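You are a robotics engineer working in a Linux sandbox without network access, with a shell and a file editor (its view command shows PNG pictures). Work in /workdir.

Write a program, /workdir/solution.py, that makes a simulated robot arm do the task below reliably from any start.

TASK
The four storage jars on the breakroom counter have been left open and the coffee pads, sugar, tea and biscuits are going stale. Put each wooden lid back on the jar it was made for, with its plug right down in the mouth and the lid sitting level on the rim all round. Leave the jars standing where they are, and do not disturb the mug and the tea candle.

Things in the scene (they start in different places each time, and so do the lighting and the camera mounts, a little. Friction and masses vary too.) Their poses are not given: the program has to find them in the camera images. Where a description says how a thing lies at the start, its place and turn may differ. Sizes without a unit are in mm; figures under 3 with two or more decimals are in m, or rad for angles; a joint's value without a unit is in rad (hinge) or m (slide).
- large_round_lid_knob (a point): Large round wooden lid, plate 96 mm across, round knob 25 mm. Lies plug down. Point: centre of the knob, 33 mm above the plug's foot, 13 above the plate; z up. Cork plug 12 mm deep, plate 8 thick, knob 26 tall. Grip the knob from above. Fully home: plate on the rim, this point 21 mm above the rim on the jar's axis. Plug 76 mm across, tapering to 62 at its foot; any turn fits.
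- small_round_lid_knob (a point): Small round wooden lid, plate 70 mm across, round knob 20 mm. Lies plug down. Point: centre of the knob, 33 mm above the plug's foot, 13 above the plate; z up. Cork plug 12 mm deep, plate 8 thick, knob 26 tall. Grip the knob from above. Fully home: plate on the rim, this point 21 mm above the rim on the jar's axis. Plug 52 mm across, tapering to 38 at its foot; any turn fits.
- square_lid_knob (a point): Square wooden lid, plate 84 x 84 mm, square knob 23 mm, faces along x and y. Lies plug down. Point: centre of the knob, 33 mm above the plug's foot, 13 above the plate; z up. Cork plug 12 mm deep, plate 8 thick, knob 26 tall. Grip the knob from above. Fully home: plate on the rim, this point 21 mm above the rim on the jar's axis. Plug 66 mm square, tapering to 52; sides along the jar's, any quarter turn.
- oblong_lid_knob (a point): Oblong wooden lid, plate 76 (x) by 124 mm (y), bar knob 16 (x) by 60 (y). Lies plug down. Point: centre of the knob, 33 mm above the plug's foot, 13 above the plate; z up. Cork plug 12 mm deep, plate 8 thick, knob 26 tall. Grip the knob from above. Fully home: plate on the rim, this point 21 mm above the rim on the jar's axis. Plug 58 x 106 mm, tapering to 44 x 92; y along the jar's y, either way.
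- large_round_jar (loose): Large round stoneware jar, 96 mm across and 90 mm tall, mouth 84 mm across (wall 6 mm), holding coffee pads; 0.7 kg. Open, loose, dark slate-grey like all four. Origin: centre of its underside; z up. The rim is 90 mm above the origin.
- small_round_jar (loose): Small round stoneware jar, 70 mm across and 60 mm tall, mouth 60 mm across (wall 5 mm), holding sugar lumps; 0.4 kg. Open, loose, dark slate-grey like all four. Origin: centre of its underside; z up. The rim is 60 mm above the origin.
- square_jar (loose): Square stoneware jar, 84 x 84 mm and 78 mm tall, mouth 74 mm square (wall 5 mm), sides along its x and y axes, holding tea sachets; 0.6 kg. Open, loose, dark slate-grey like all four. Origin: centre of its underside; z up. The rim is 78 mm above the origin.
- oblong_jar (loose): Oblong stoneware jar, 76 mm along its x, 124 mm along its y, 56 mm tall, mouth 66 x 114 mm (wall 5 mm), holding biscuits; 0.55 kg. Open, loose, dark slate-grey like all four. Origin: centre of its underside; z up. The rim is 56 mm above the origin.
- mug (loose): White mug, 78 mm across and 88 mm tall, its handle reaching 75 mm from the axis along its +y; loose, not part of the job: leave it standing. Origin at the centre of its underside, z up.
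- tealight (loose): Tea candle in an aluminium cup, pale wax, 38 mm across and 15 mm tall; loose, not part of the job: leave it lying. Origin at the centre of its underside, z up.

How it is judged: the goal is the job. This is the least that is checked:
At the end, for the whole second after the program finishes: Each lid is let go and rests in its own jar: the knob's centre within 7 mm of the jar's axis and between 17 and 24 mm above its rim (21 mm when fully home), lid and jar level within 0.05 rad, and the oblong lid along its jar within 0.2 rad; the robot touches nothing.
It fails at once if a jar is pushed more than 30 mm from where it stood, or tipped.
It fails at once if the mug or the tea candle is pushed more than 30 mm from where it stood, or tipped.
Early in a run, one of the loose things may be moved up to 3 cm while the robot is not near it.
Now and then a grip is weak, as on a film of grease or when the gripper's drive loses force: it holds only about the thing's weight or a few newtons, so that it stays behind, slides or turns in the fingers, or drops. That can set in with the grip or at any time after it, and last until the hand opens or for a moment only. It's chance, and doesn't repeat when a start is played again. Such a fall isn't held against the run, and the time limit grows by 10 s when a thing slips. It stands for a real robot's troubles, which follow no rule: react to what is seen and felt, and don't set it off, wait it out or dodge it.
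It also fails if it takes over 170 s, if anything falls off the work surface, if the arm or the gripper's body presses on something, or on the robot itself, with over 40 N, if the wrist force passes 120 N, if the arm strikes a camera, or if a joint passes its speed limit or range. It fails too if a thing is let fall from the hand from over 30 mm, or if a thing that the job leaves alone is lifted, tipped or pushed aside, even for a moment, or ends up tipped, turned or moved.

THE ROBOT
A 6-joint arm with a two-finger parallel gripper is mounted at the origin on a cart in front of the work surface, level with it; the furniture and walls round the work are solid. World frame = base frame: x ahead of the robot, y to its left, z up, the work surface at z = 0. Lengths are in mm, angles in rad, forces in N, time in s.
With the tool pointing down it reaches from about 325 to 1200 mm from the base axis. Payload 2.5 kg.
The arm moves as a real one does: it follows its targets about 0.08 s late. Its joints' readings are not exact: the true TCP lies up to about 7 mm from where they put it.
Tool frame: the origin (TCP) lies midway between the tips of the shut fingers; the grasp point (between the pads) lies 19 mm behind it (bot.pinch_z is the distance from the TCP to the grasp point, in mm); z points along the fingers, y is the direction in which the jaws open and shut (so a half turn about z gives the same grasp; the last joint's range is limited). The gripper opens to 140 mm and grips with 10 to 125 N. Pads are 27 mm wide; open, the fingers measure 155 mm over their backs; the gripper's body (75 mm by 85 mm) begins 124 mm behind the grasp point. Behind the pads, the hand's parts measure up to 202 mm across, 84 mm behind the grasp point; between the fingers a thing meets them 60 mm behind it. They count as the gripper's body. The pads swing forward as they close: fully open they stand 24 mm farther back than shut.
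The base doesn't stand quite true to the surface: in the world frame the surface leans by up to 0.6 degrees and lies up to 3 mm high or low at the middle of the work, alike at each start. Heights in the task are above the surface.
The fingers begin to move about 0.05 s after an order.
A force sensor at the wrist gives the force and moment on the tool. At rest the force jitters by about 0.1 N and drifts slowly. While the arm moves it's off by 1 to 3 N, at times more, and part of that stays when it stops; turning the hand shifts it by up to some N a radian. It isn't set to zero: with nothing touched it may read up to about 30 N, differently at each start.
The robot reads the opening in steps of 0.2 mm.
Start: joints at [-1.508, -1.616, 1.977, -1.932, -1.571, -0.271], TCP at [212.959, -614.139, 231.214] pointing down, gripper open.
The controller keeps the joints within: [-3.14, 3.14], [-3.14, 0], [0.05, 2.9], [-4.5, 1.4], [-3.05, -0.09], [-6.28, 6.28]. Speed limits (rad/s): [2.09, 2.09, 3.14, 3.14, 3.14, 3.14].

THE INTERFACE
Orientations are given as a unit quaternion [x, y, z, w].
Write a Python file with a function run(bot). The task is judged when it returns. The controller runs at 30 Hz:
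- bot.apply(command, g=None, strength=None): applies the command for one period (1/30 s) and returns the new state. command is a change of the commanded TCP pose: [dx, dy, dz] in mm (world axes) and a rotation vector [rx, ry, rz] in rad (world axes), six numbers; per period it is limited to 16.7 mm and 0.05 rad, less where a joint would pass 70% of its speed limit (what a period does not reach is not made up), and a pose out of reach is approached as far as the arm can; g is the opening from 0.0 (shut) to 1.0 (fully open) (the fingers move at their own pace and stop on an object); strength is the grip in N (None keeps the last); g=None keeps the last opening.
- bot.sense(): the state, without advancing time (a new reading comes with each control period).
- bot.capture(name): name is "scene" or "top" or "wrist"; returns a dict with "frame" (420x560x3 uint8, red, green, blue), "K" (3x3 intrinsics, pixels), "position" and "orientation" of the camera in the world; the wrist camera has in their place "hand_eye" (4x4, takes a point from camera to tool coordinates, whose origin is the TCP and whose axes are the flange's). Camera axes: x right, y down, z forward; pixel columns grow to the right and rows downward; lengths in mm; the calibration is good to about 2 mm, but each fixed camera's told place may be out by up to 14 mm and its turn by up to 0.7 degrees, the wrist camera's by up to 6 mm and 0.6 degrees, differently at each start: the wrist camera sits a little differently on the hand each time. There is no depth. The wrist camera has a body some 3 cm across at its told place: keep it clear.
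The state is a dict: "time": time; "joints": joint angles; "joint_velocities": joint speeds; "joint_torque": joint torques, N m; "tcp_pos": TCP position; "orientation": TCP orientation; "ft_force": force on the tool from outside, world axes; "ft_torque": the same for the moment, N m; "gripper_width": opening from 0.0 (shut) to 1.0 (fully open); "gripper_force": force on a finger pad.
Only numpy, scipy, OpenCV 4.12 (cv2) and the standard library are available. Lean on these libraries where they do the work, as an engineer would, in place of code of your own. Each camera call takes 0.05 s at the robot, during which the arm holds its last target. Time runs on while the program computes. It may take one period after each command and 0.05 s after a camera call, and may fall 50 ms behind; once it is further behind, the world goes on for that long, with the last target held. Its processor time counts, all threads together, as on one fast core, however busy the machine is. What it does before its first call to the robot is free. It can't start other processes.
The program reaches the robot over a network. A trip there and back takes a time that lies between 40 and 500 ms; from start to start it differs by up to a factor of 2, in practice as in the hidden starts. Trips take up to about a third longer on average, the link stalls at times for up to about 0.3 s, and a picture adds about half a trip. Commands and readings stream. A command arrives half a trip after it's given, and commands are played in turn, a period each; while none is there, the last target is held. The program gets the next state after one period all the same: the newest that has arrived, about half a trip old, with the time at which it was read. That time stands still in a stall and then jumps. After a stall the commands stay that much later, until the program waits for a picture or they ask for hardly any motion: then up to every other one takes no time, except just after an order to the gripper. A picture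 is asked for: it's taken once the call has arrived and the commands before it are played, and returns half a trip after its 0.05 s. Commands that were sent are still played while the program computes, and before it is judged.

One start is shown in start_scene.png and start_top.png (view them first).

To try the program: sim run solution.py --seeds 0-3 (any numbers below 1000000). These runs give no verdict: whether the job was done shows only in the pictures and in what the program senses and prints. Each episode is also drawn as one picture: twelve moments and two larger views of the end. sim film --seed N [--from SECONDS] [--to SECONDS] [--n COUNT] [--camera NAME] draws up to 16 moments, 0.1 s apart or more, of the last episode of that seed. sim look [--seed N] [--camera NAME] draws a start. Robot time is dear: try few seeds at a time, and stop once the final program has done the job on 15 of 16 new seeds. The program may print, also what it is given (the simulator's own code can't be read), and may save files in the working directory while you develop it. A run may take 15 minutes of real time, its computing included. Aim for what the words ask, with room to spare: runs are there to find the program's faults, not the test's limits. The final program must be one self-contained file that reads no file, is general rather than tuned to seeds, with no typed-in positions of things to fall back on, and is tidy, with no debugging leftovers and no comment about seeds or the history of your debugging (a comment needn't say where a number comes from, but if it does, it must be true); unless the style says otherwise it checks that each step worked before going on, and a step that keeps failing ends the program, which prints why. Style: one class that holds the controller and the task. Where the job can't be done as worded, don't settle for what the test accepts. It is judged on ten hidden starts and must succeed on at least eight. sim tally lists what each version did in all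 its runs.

View /workdir/start_scene.png

View /workdir/start_top.png

```bash
cd /workdir; ls -la; sim --help; sim run --help; sim look --help; sim film --help; nproc; python3 -c "import cv2,scipy,numpy;print(cv2.__version__,scipy.__version__,numpy.__version__)"
```

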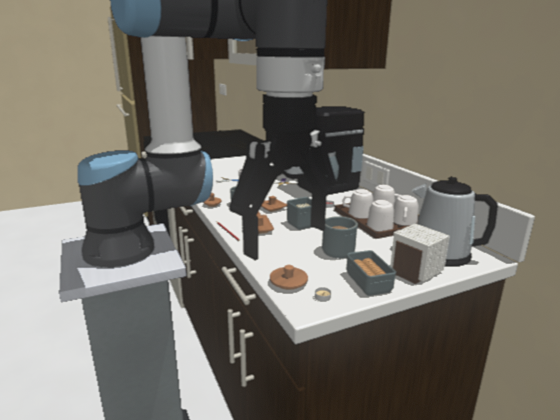

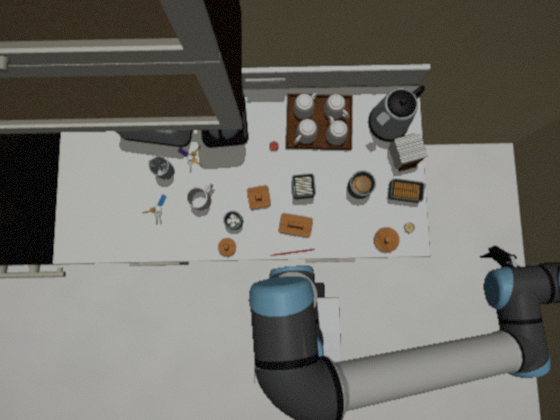

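```text
total 612
drwxr-xr-x  3 agent agent   4096 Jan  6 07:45 .
drwxr-xr-x 23 root  root    4096 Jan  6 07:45 ..
drwxr-xr-x  2 agent agent   4096 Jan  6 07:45 pics
-rw-r--r--  1 agent agent 249603 Jan  1  1970 start_scene.png
-rw-r--r--  1 agent agent 362770 Jan  1  1970 start_top.png
usage: sim [-h] {run,look,film,tally} ...

positional arguments:
  {run,look,film,tally}

options:
  -h, --help            show this help message and exit
usage: sim run [-h] [--seeds SEEDS] [--film] program

positional arguments:
  program

options:
  -h, --help     show this help message and exit
  --seeds SEEDS
  --film
usage: sim look [-h] [--seed SEED] [--camera CAMERA]

options:
  -h, --help       show this help message and exit
  --seed SEED
  --camera CAMERA
usage: sim film [-h] [--seed SEED] [--from START] [--to STOP] [--n N]
                [--camera CAMERA]

options:
  -h, --help       show this help message and exit
  --seed SEED
  --from START
  --to STOP
  --n N
  --camera CAMERA
4
4.12.0 1.16.1 2.3.5
```

```bash
cd /workdir; mkdir -p d; cat > probe.py <<'E'
import numpy as np, pickle, time
def run(bot):
    s=bot.sense(); print(s, bot.pinch_z, [a for a in dir(bot) if not a.startswith('_')])
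    out={}
    for n in ['top','scene','wrist']:
        c=bot.capture(n); out[n]=c
        print(n,{k:v for k,v in c.items() if k!='frame'}, bot.sense()['time'])
    out['s']=s
    pickle.dump(out,open('d/p%d.pkl'%int(time.time()*10%1e8),'wb'))
E
sim run probe.py --seeds 0; for s in 1 2 3 4 5 6; do sim look --seed $s --camera top; done; ls d pics
```

```text
seed 0: ran (2.34 s)
  peaks (forces smoothed over 0.04 s; joint_speed as a share of its limit): {'wrist_N': 0.03, 'joint_speed': 0.0}
  printed:
    {'time': 0.0, 'joints': array([-1.50800382, -1.61630193,  1.97740746, -1.93189869, -1.57079893,
           -0.27101045]), 'joint_velocities': array([ 3.83341835e-04, -2.45155618e-04, -1.21863584e-03,  5.49148366e-05,
           -8.23400967e-04,  1.23596413e-04]), 'joint_torque': array([ 8.57843452e-02, -4.03831260e+01, -4.46526219e+01, -4.26262118e+00,
            6.20026823e-03,  2.76489349e-03]), 'tcp_pos': array([ 212.95649259, -614.13498988,  231.20979085]), 'orientation': array([ 8.14751014e-01, -5.79810991e-01, -2.00482953e-06, -4.05475394e-07]), 'ft_force': array([  3.7089638 ,   7.10543785, -11.90012865]), 'ft_torque': array([ 0.23489103, -0.01044319,  0.06745742]), 'gripper_force': 0.0, 'gripper_width': 0.9995999999999998} 18.8 ['PlanningError', 'apply', 'capture', 'pinch_z', 'sense']
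    top {'K': array([[410.06432094,   0.        , 286.60669889],
           [  0.        , 410.06432094, 205.80157694],
           [  0.        ,   0.        ,   1.        ]]), 'position': array([ 278.26547857,   45.53708309, 1558.47970417]), 'orientation': array([-0.7040087 ,  0.70591733, -0.05671773,  0.05325007])} 0.25
    scene {'K': array([[410.12757325,   0.        , 279.9403258 ],
           [  0.        , 410.12757325, 207.54667574],
           [  0.        ,   0.        ,   1.        ]]), 'position': array([  -40.30863438, -1159.15535109,   531.3524237 ]), 'orientation': array([ 0.79846161, -0.18753389,  0.11131596, -0.56115849])} 0.6
    wrist {'K': array([[378.43977625,   0.        , 280.36403728],
           [  0.        , 378.43977625, 211.75129179],
           [  0.        ,   0.        ,   1.        ]]), 'hand_eye': array([[-1.95973298e-04, -9.78141502e-01, -2.07940288e-01,
             6.99509224e+01],
           [ 9.99998698e-01,  1.41374414e-04, -1.60746735e-03,
            -1.60648529e+01],
           [ 1.60172797e-03, -2.07940332e-01,  9.78140201e-01,
            -2.23627577e+02],
           [ 0.00000000e+00,  0.00000000e+00,  0.00000000e+00,
             1.00000000e+00]])} 0.9417
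1 run
picture: /workdir/pics/look_1.png
picture: /workdir/pics/look_2.png
picture: /workdir/pics/look_3.png
picture: /workdir/pics/look_4.png
picture: /workdir/pics/look_5.png
picture: /workdir/pics/look_6.png
d:
p92215870.pkl

pics:
look_1.png
look_2.png
look_3.png
look_4.png
look_5.png
look_6.png
```

```bash
cd /workdir; python3 -c "
import cv2,numpy as np
ims=[cv2.imread(f'pics/look_{i}.png') for i in range(1,7)]
print(ims[0].shape)
ims=[cv2.resize(i[40:300,40:460],None,fx=2,fy=2,interpolation=cv2.INTER_CUBIC) for i in ims]
cv2.imwrite('d/m.png',np.vstack([np.hstack(ims[i:i+2]) for i in (0,2,4)]))
import pickle,glob
p=pickle.load(open(glob.glob('d/p*.pkl')[0],'rb'))
cv2.imwrite('d/w.png',np.hstack([p[n]['frame'][...,::-1] for n in ('wrist','top','scene')]))
"
```

View /workdir/d/m.png

View /workdir/d/w.png

```text
(420, 560, 3)
```

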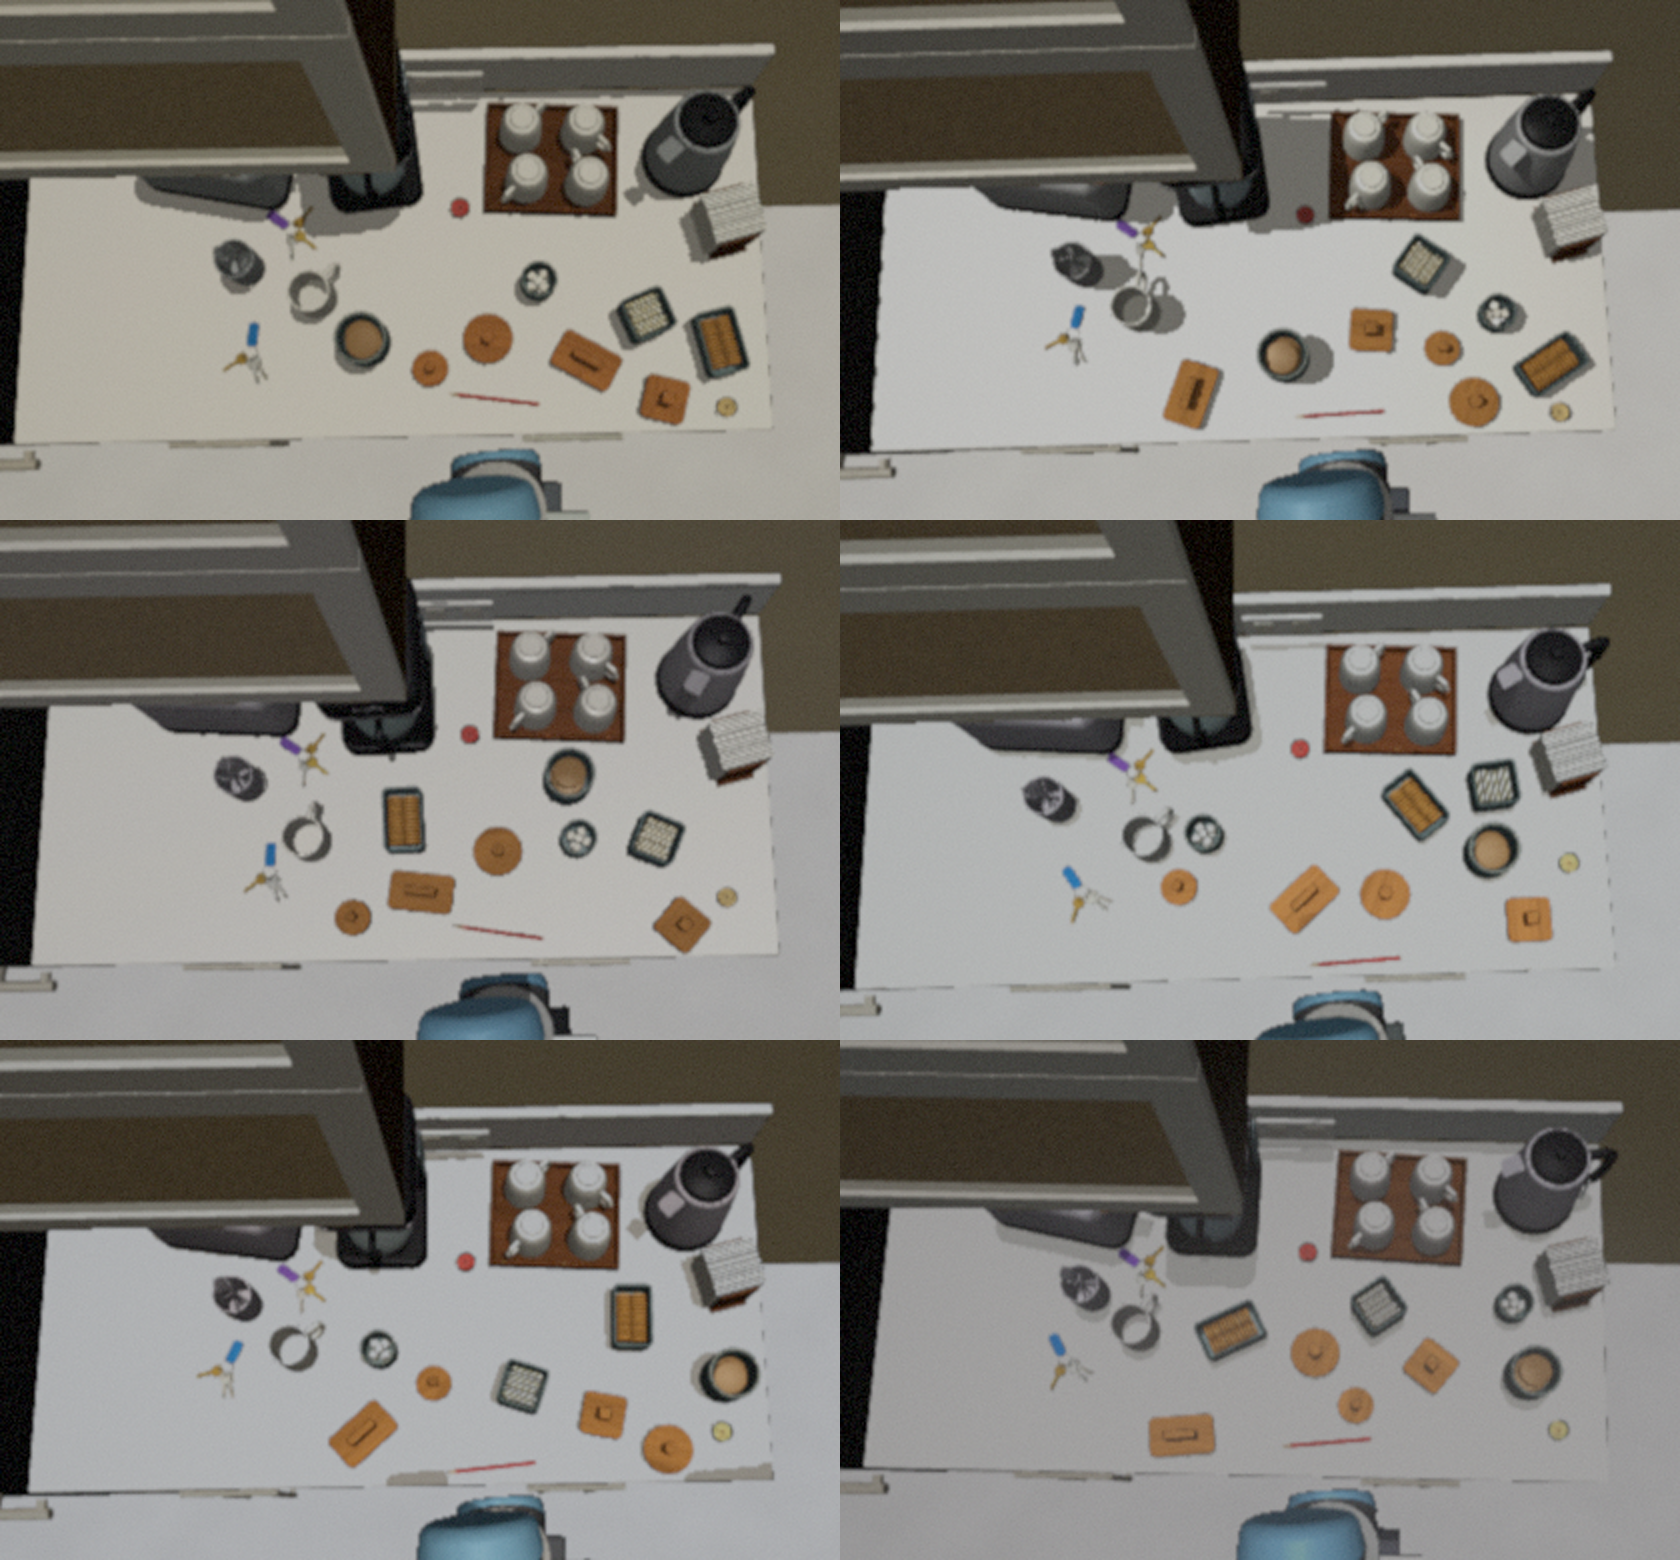

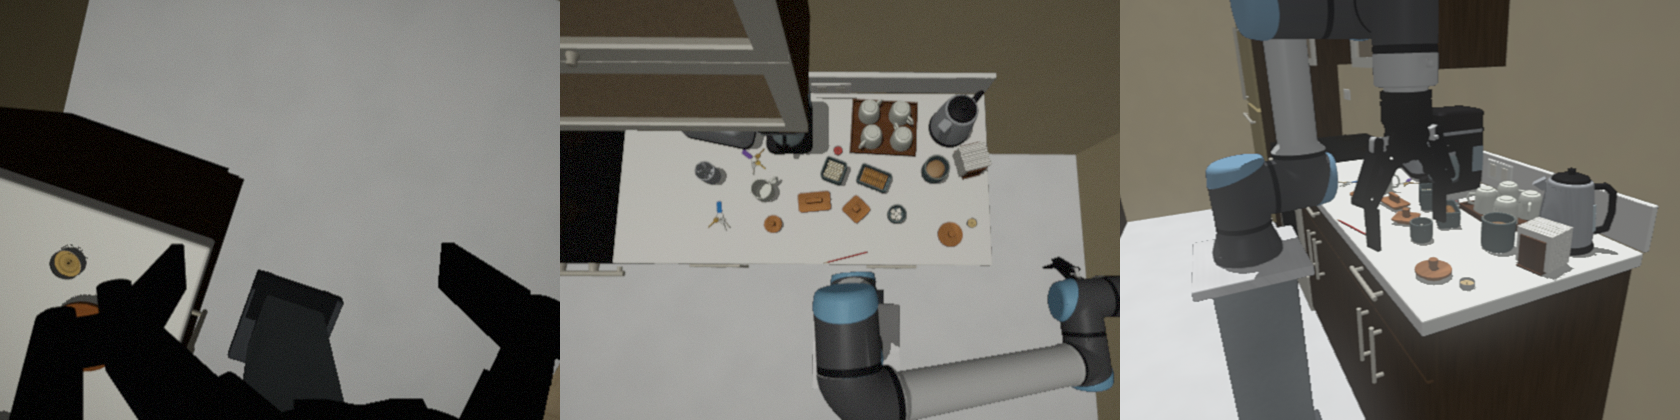

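```bash
cd /workdir; cat > probe.py <<'E'
import numpy as np, pickle, time, cv2
from scipy.spatial.transform import Rotation as R
def run(bot):
    s=bot.sense(); pos=s['tcp_pos'].copy(); x=R.from_quat(s['orientation']).as_matrix()[:,0]; yaw=np.arctan2(x[1],x[0])
    log=[]; shots=[]
    st={'p':pos,'y':yaw}
    def move(p,y,g=None):
        p=np.array(p,float); d=p-st['p']; dy=y-st['y']
        n=int(max(np.linalg.norm(d)/300,abs(dy)/1.2,0.3)*1.57*30)+1
        u=np.diff((1-np.cos(np.linspace(0,np.pi,n+1)))/2)
        for k in u: log.append(bot.apply([*(d*k),0,0,dy*k],g))
        st['p']=p; st['y']=y
    def shot(n='wrist'):
        for _ in range(8): log.append(bot.apply([0]*6))
        t0=bot.sense()['time']
        c=bot.capture(n); s0=bot.sense()
        for _ in range(10): log.append(bot.apply([0]*6))
        c['s']=bot.sense(); c['s0']=s0; c['name']=n; shots.append(c)
        print(n,round(t0,2),round(s0['time'],2),(s0['tcp_pos']-st['p']).round(2),(c['s']['tcp_pos']-st['p']).round(2),c['s']['ft_force'].round(1))
    shot('top'); shot('scene')
    move([430,-300,240],0); shot()
    move([430,-300,240],1.57); shot()
    move([430,-300,240],-1.57); shot()
    move([430,-300,130],0); shot()
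    move([520,-200,130],0); shot()
    move([430,-50,240],0); shot()
    move([430,-50,130],0); shot()
    move([430,150,130],0); shot(); shot('scene')
    move([430,150,130],0,0.35); shot()
    move([430,150,130],0,0.0); shot(); shot()
    pickle.dump((shots,log),open('d/q%d.pkl'%int(time.time()*10%1e8),'wb'))
E
sim run probe.py --seeds 2; sim run probe.py --seeds 6; ls d
python3 -c "
import cv2,numpy as np,pickle,glob
for k,f in enumerate(sorted(glob.glob('d/q*.pkl'))):
  sh,_=pickle.load(open(f,'rb'))
  ims=[s['frame'][...,::-1] for s in sh[2:]]
  cv2.imwrite(f'd/w{k}.png',np.vstack([np.hstack(ims[i:i+3]) for i in (0,3,6,9)]))
"
```

View /workdir/d/w0.png

View /workdir/d/w1.png

```text
seed 2: ran (31.04 s)
  peaks (forces smoothed over 0.04 s; joint_speed as a share of its limit): {'wrist_N': 4.06, 'joint_speed': 0.38}
  printed:
    top 0.14 0.6 [-0.  0.  0.] [-0.   -0.    0.01] [ -0.4  -2.5 -10.2]
    scene 1.2 1.65 [-0.   -0.01  0.01] [-0.   -0.01  0.01] [ -0.4  -2.6 -10.2]
    wrist 4.22 4.67 [ 0. -0.  0.] [-0.   -0.01  0.01] [ -0.   -2.4 -10.1]
    wrist 7.36 7.82 [-0.01 -0.01  0.01] [-0.   -0.    0.01] [ -0.6  -2.4 -10.3]
    wrist 12.56 13.01 [ 0.   -0.01  0.01] [-0. -0.  0.] [ -0.4  -3.  -10.3]
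    wrist 15.68 16.14 [-0.01  0.    0.  ] [-0.   -0.01  0.  ] [ -0.4  -2.4 -10.1]
    wrist 17.49 17.96 [ 0.    0.01 -0.  ] [-0.01 -0.01 -0.  ] [ -0.4  -2.6 -10.2]
    wrist 19.65 20.09 [-0.    0.01  0.03] [-0. -0.  0.] [ -0.3  -2.5 -10.4]
    wrist 21.32 21.76 [-0.01 -0.    0.  ] [-0.   -0.01  0.01] [ -0.2  -2.7 -10.1]
    wrist 23.42 23.88 [-0.01 -0.   -0.  ] [-0.01 -0.01 -0.01] [ -0.4  -2.6 -10. ]
    scene 24.49 24.94 [-0.01 -0.   -0.  ] [-0.01 -0.   -0.  ] [-0.4 -2.7 -9.9]
    wrist 26.04 26.52 [-0. -0.  0.] [-0. -0.  0.] [ -0.2  -2.7 -10. ]
    wrist 27.62 28.07 [ 0.   -0.    0.01] [-0.    0.    0.01] [ -0.5  -2.6 -10.1]
    wrist 28.67 29.13 [-0.   -0.    0.01] [-0.   -0.01  0.01] [ -0.4  -2.5 -10. ]
seed 2 drawn, picture: /workdir/pics/film_2_2.png
1 run
seed 6: ran (30.06 s)
  peaks (forces smoothed over 0.04 s; joint_speed as a share of its limit): {'wrist_N': 2.89, 'joint_speed': 0.38}
  printed:
    top 0.17 0.53 [0. 0. 0.] [0. 0. 0.] [-3.5  9.5  1. ]
    scene 0.95 1.57 [ 0. -0. -0.] [0.   0.   0.01] [-3.8  9.5  1.1]
    wrist 4.18 4.56 [ 0.    0.01 -0.01] [ 0.  0. -0.] [-4.1  9.3  1.1]
    wrist 7.22 7.6 [ 0.    0.01 -0.  ] [ 0.    0.01 -0.  ] [-4.2  8.9  1.3]
    wrist 12.22 12.74 [ 0.01  0.   -0.  ] [ 0.    0.   -0.01] [-3.9  9.   1.3]
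    wrist 15.41 15.78 [ 0.  0. -0.] [ 0. -0.  0.] [-4.1  9.6  1.2]
    wrist 17.05 17.57 [ 0.    0.01 -0.  ] [-0.   -0.   -0.01] [-4.2  9.4  1. ]
    wrist 19.27 19.63 [0.   0.01 0.  ] [ 0. -0.  0.] [-4.1  9.4  1.3]
    wrist 20.84 21.23 [-0.02  0.02 -0.04] [ 0.    0.   -0.01] [-4.1  9.4  1.2]
    wrist 22.89 23.28 [ 0.    0.01 -0.  ] [ 0.  0. -0.] [-4.2  9.3  1.4]
    scene 23.88 24.26 [ 0.  0. -0.] [ 0.    0.   -0.01] [-4.2  9.3  1.1]
    wrist 25.37 25.74 [ 0.  0. -0.] [0.01 0.   0.  ] [-4.1  9.5  1.2]
    wrist 26.83 27.21 [ 0.  0. -0.] [ 0. -0. -0.] [-4.2  9.3  1.3]
    wrist 27.82 28.2 [ 0.  0. -0.] [ 0.    0.   -0.01] [-4.3  9.3  1.3]
seed 6 drawn, picture: /workdir/pics/film_3_6.png
1 run
m.png
p92215870.pkl
q92216947.pkl
q92217241.pkl
w.png
```

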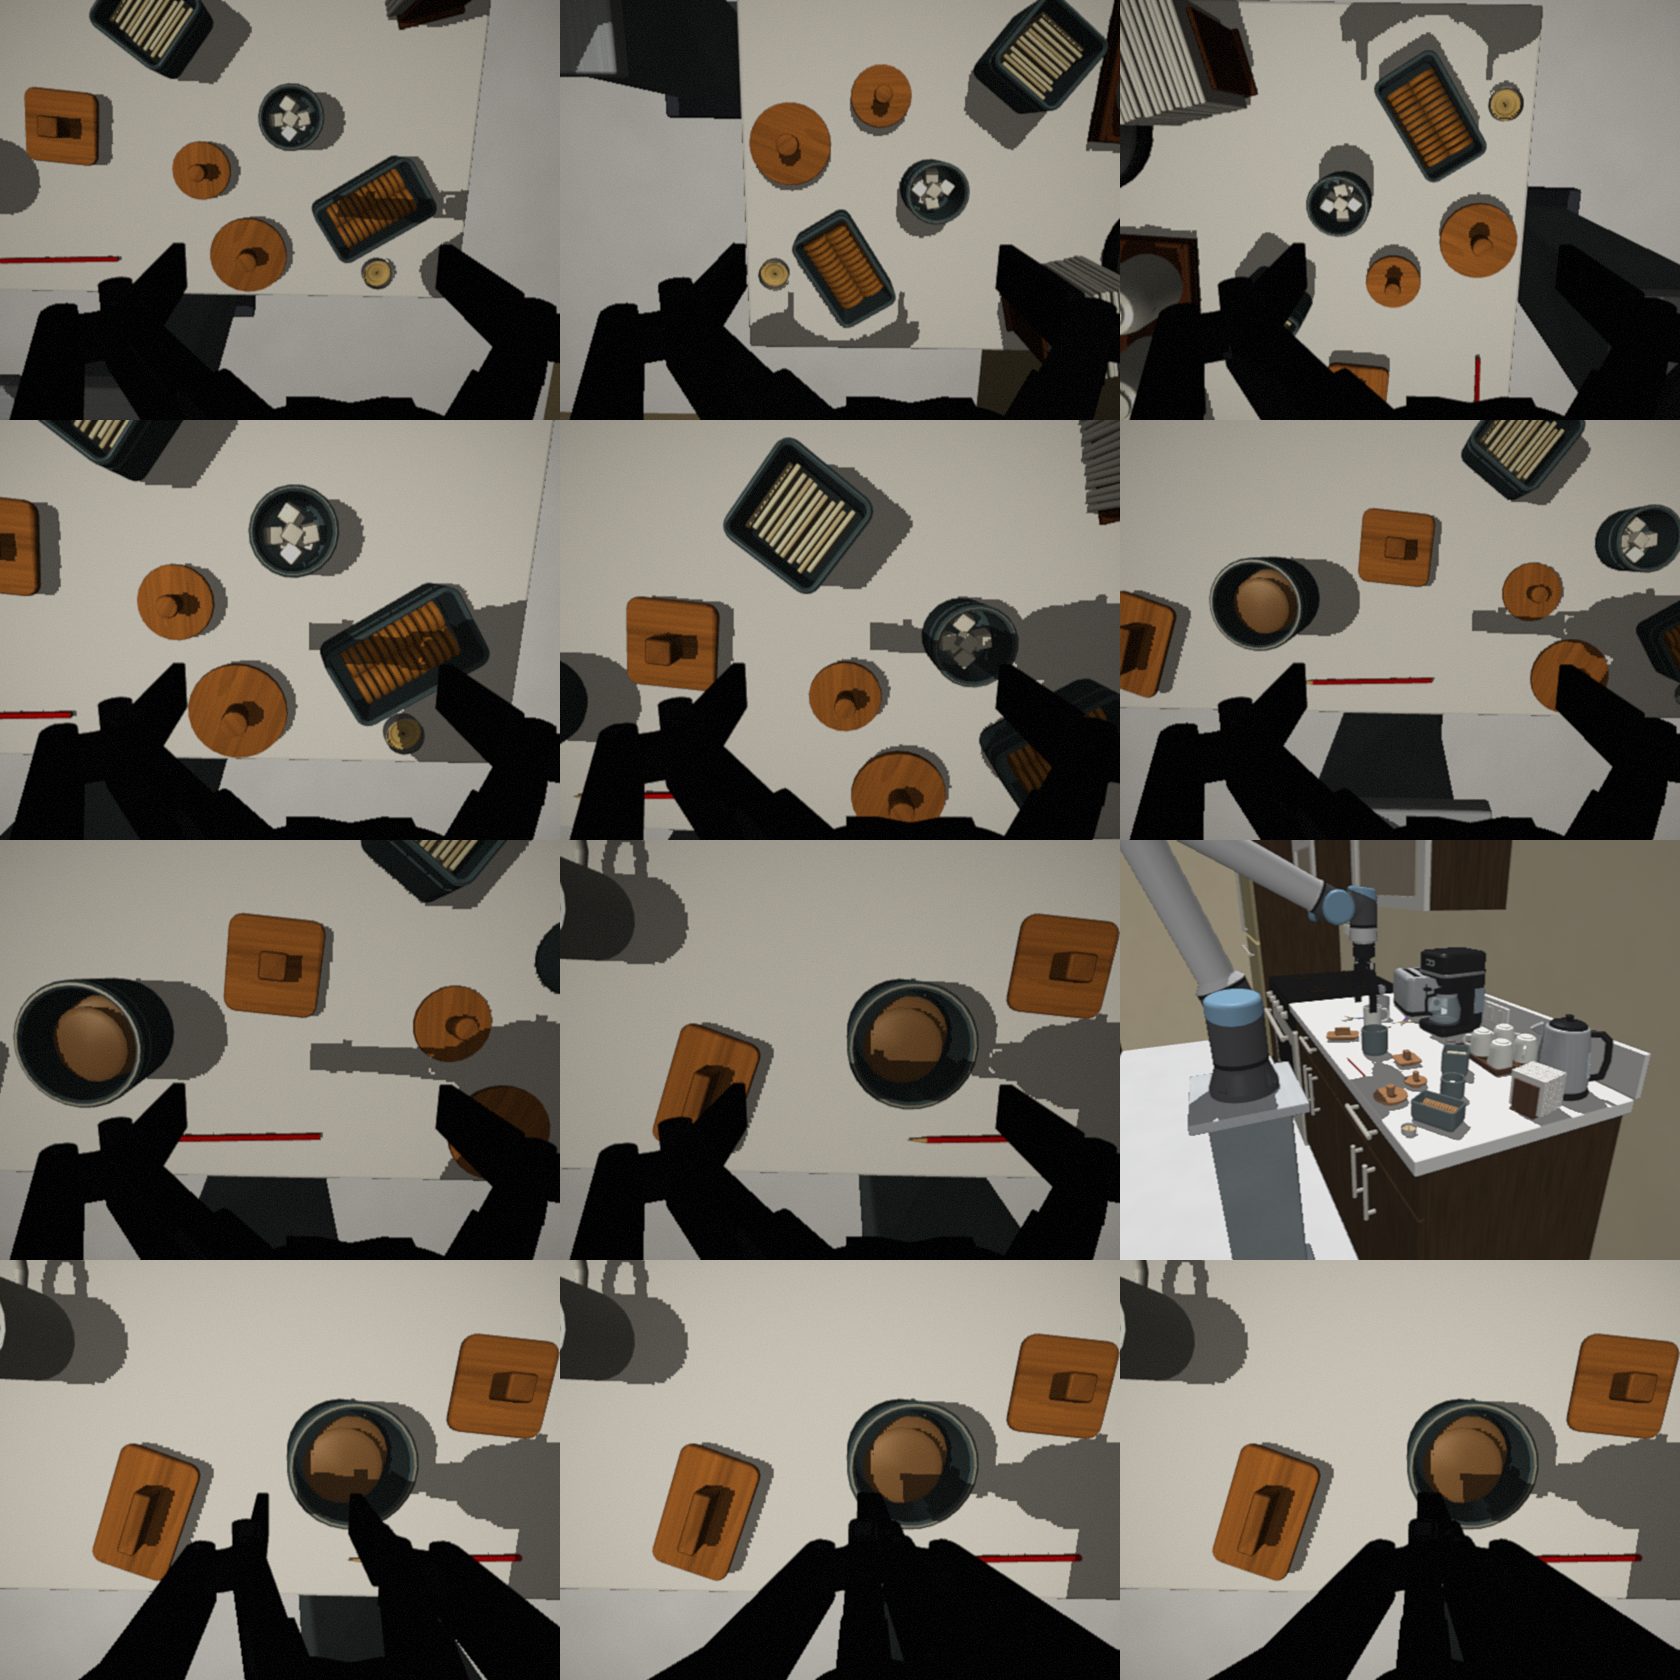

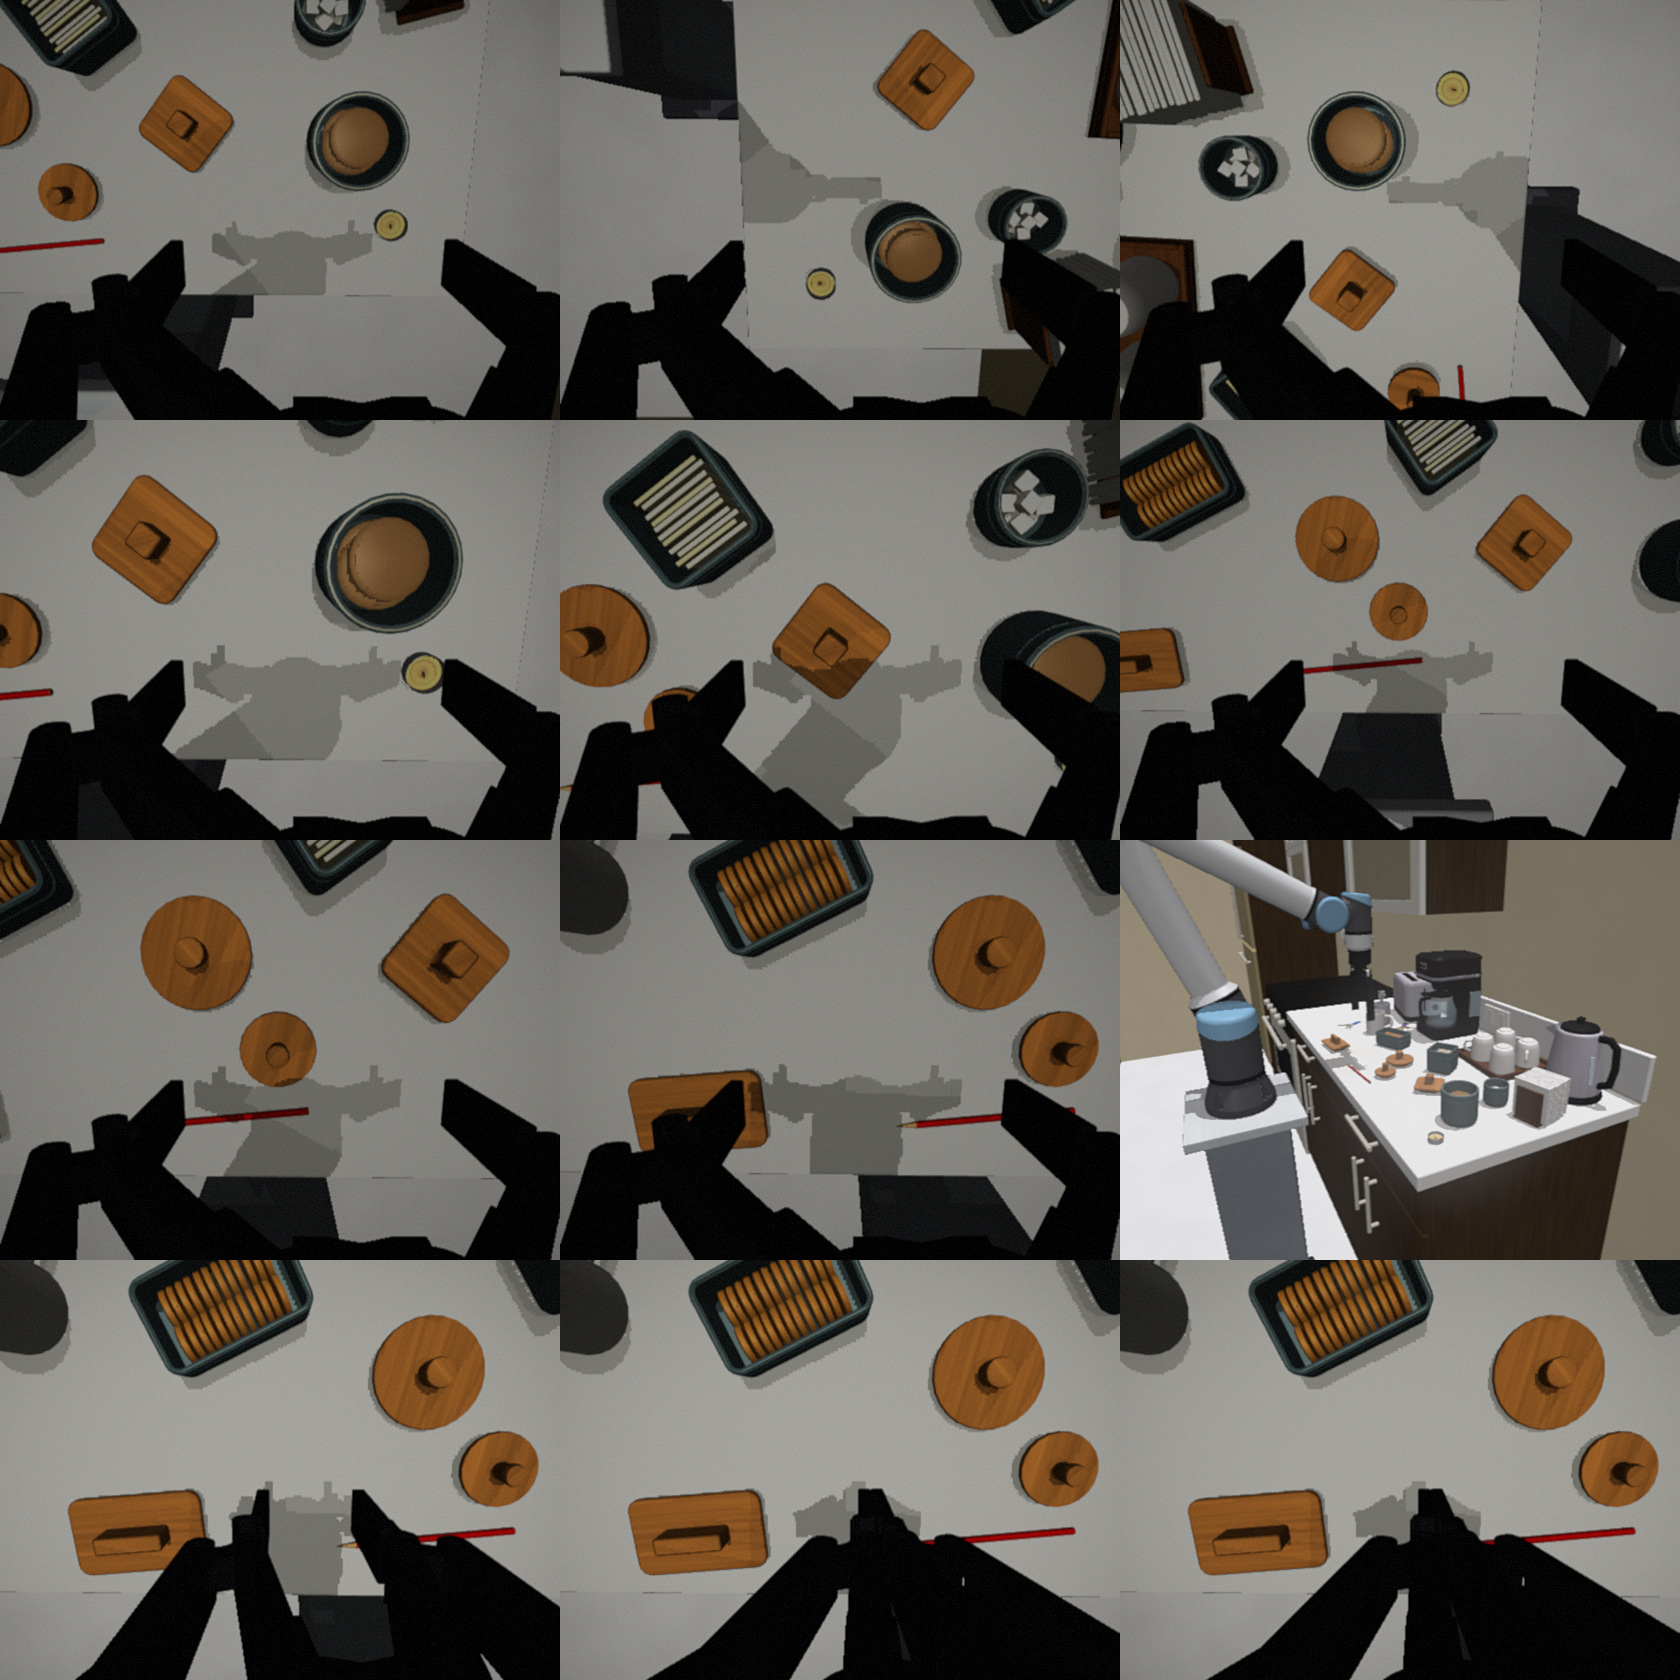

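```bash
cd /workdir; python3 -c "
import cv2,numpy as np,pickle,glob
np.set_printoptions(linewidth=200,precision=3,suppress=True)
f=sorted(glob.glob('d/q*.pkl'))
a=pickle.load(open(f[0],'rb'))[0]; b=pickle.load(open(f[1],'rb'))[0]
def cr(s,x,y): 
  i=s['frame'][y:y+180,x:x+180,::-1]; i=(255*(i/255.)**0.6).astype('uint8'); return cv2.resize(i,None,fx=3,fy=3,interpolation=cv2.INTER_CUBIC)
cv2.imwrite('d/z.png',np.vstack([np.hstack([cr(a[6],150,5),cr(a[9],260,110),cr(a[8],190,40)]),np.hstack([cr(b[5],300,50),cr(b[9],130,0),cr(b[8],350,30)]),np.hstack([cr(a[5],200,30),cr(a[5],315,140),cr(a[11],60,160)])]))
for s in (a,b): print(s[2]['K'],s[2]['hand_eye'],s[0]['K'],s[0]['position'])
print(a[9]['frame'][200,280:300].T, a[9]['frame'][200,405:425].T,a[8]['frame'][120,218:232].T,a[8]['frame'][120,315:335].T,a[8]['frame'][350,100:110].T,sep='\n')
"
```

View /workdir/d/z.png

```bash
cd /workdir; for s in $(seq 7 22); do sim look --seed $s --camera top >/dev/null; done; python3 -c "
import cv2,numpy as np
ims=[cv2.imread(f'pics/look_{i}.png') for i in range(7,23)]
ims=[cv2.resize(i[90:280,140:450],None,fx=1.5,fy=1.5,interpolation=cv2.INTER_CUBIC) for i in ims]
cv2.imwrite('d/m.png',np.vstack([np.hstack(ims[i:i+4]) for i in (0,4,8,12)]))"; sim tally
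```

View /workdir/d/m.png

```text
[[378.44    0.    280.364]
 [  0.    378.44  211.751]
 [  0.      0.      1.   ]] [[  -0.      -0.978   -0.208   69.949]
 [   1.       0.      -0.002  -16.073]
 [   0.002   -0.208    0.978 -223.628]
 [   0.       0.       0.       1.   ]] [[410.064   0.    286.607]
 [  0.    410.064 205.802]
 [  0.      0.      1.   ]] [ 261.402   26.607 1585.496]
[[378.44    0.    280.364]
 [  0.    378.44  211.751]
 [  0.      0.      1.   ]] [[  -0.      -0.978   -0.208   69.951]
 [   1.       0.      -0.002  -16.066]
 [   0.002   -0.208    0.978 -223.629]
 [   0.       0.       0.       1.   ]] [[410.064   0.    286.607]
 [  0.    410.064 205.802]
 [  0.      0.      1.   ]] [ 253.129   16.992 1579.793]
[[165 168 170 170 169 174 155  80  42  51  68 111 100  51  15  16  23  19  18  25]
 [161 162 164 165 163 173 149  81  54  62  73 105  95  51  17  20  24  25  25  30]
 [148 151 151 155 153 160 137  77  52  59  67  89  80  46  17  24  25  20  23  26]]
[[25 23 21 15 29 44 47 48 61 89 98 65 39 50 73 74 73 75 69 72]
 [30 28 25 24 35 53 59 62 68 87 91 65 39 52 68 72 71 74 68 69]
 [27 29 27 24 37 52 57 60 62 73 77 58 40 46 64 66 63 68 61 63]]
[[167 168 168 167 170 171 173 158 109 101 114 112 109 111]
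 [165 163 163 161 168 167 171 151  87  58  63  63  62  65]
 [152 151 153 149 156 155 158 138  66  20  25  20  18  26]]
[[101 100  95  90  81  72  45  50  69  78  74  72  73  72  73  70  75 103 161 170]
 [ 60  60  54  49  43  39  23  46  69  71  70  73  70  70  70  68  71 101 154 165]
 [ 28  27  20  14  14  13   7  39  64  67  67  63  65  65  66  62  65  94 145 152]]
[[ 8  0  5  0  5  2  0  0  8  4]
 [ 6  1  5  0 10  6  1  0  7  7]
 [ 7  0 11  0  9  3  0  0  2  7]]
```

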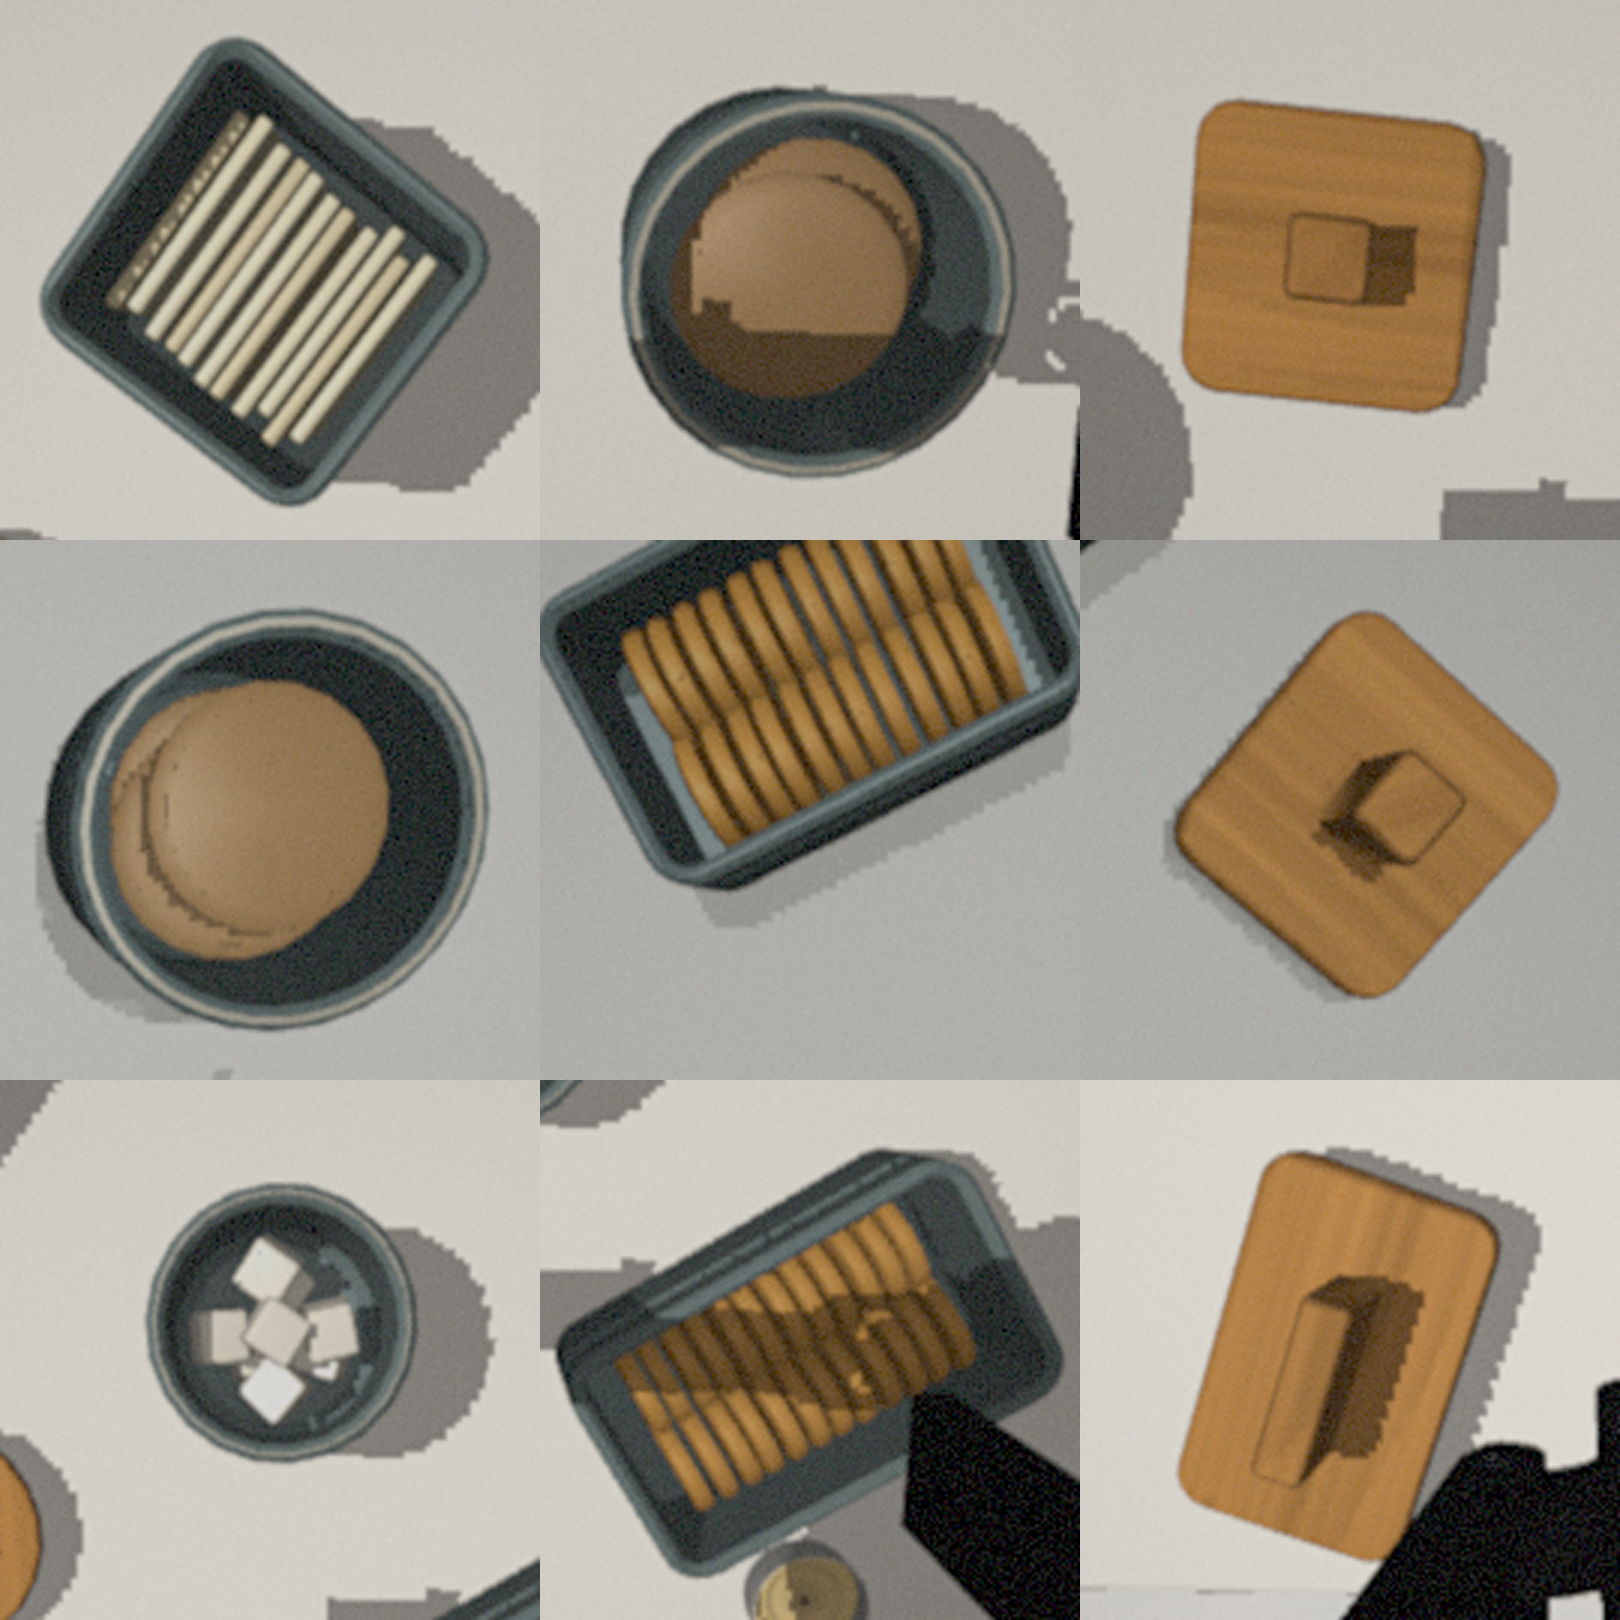

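```text
version 1, probe.py: 1 runs, on seeds 0; peak wrist force 0 N, highest fall 0 mm, largest shift of a thing to be left alone 0 mm
version 2, probe.py: 2 runs, on seeds 2,6; peak wrist force 4 N, highest fall 0 mm, largest shift of a thing to be left alone 0 mm
The program as it stands hasn't run.
```

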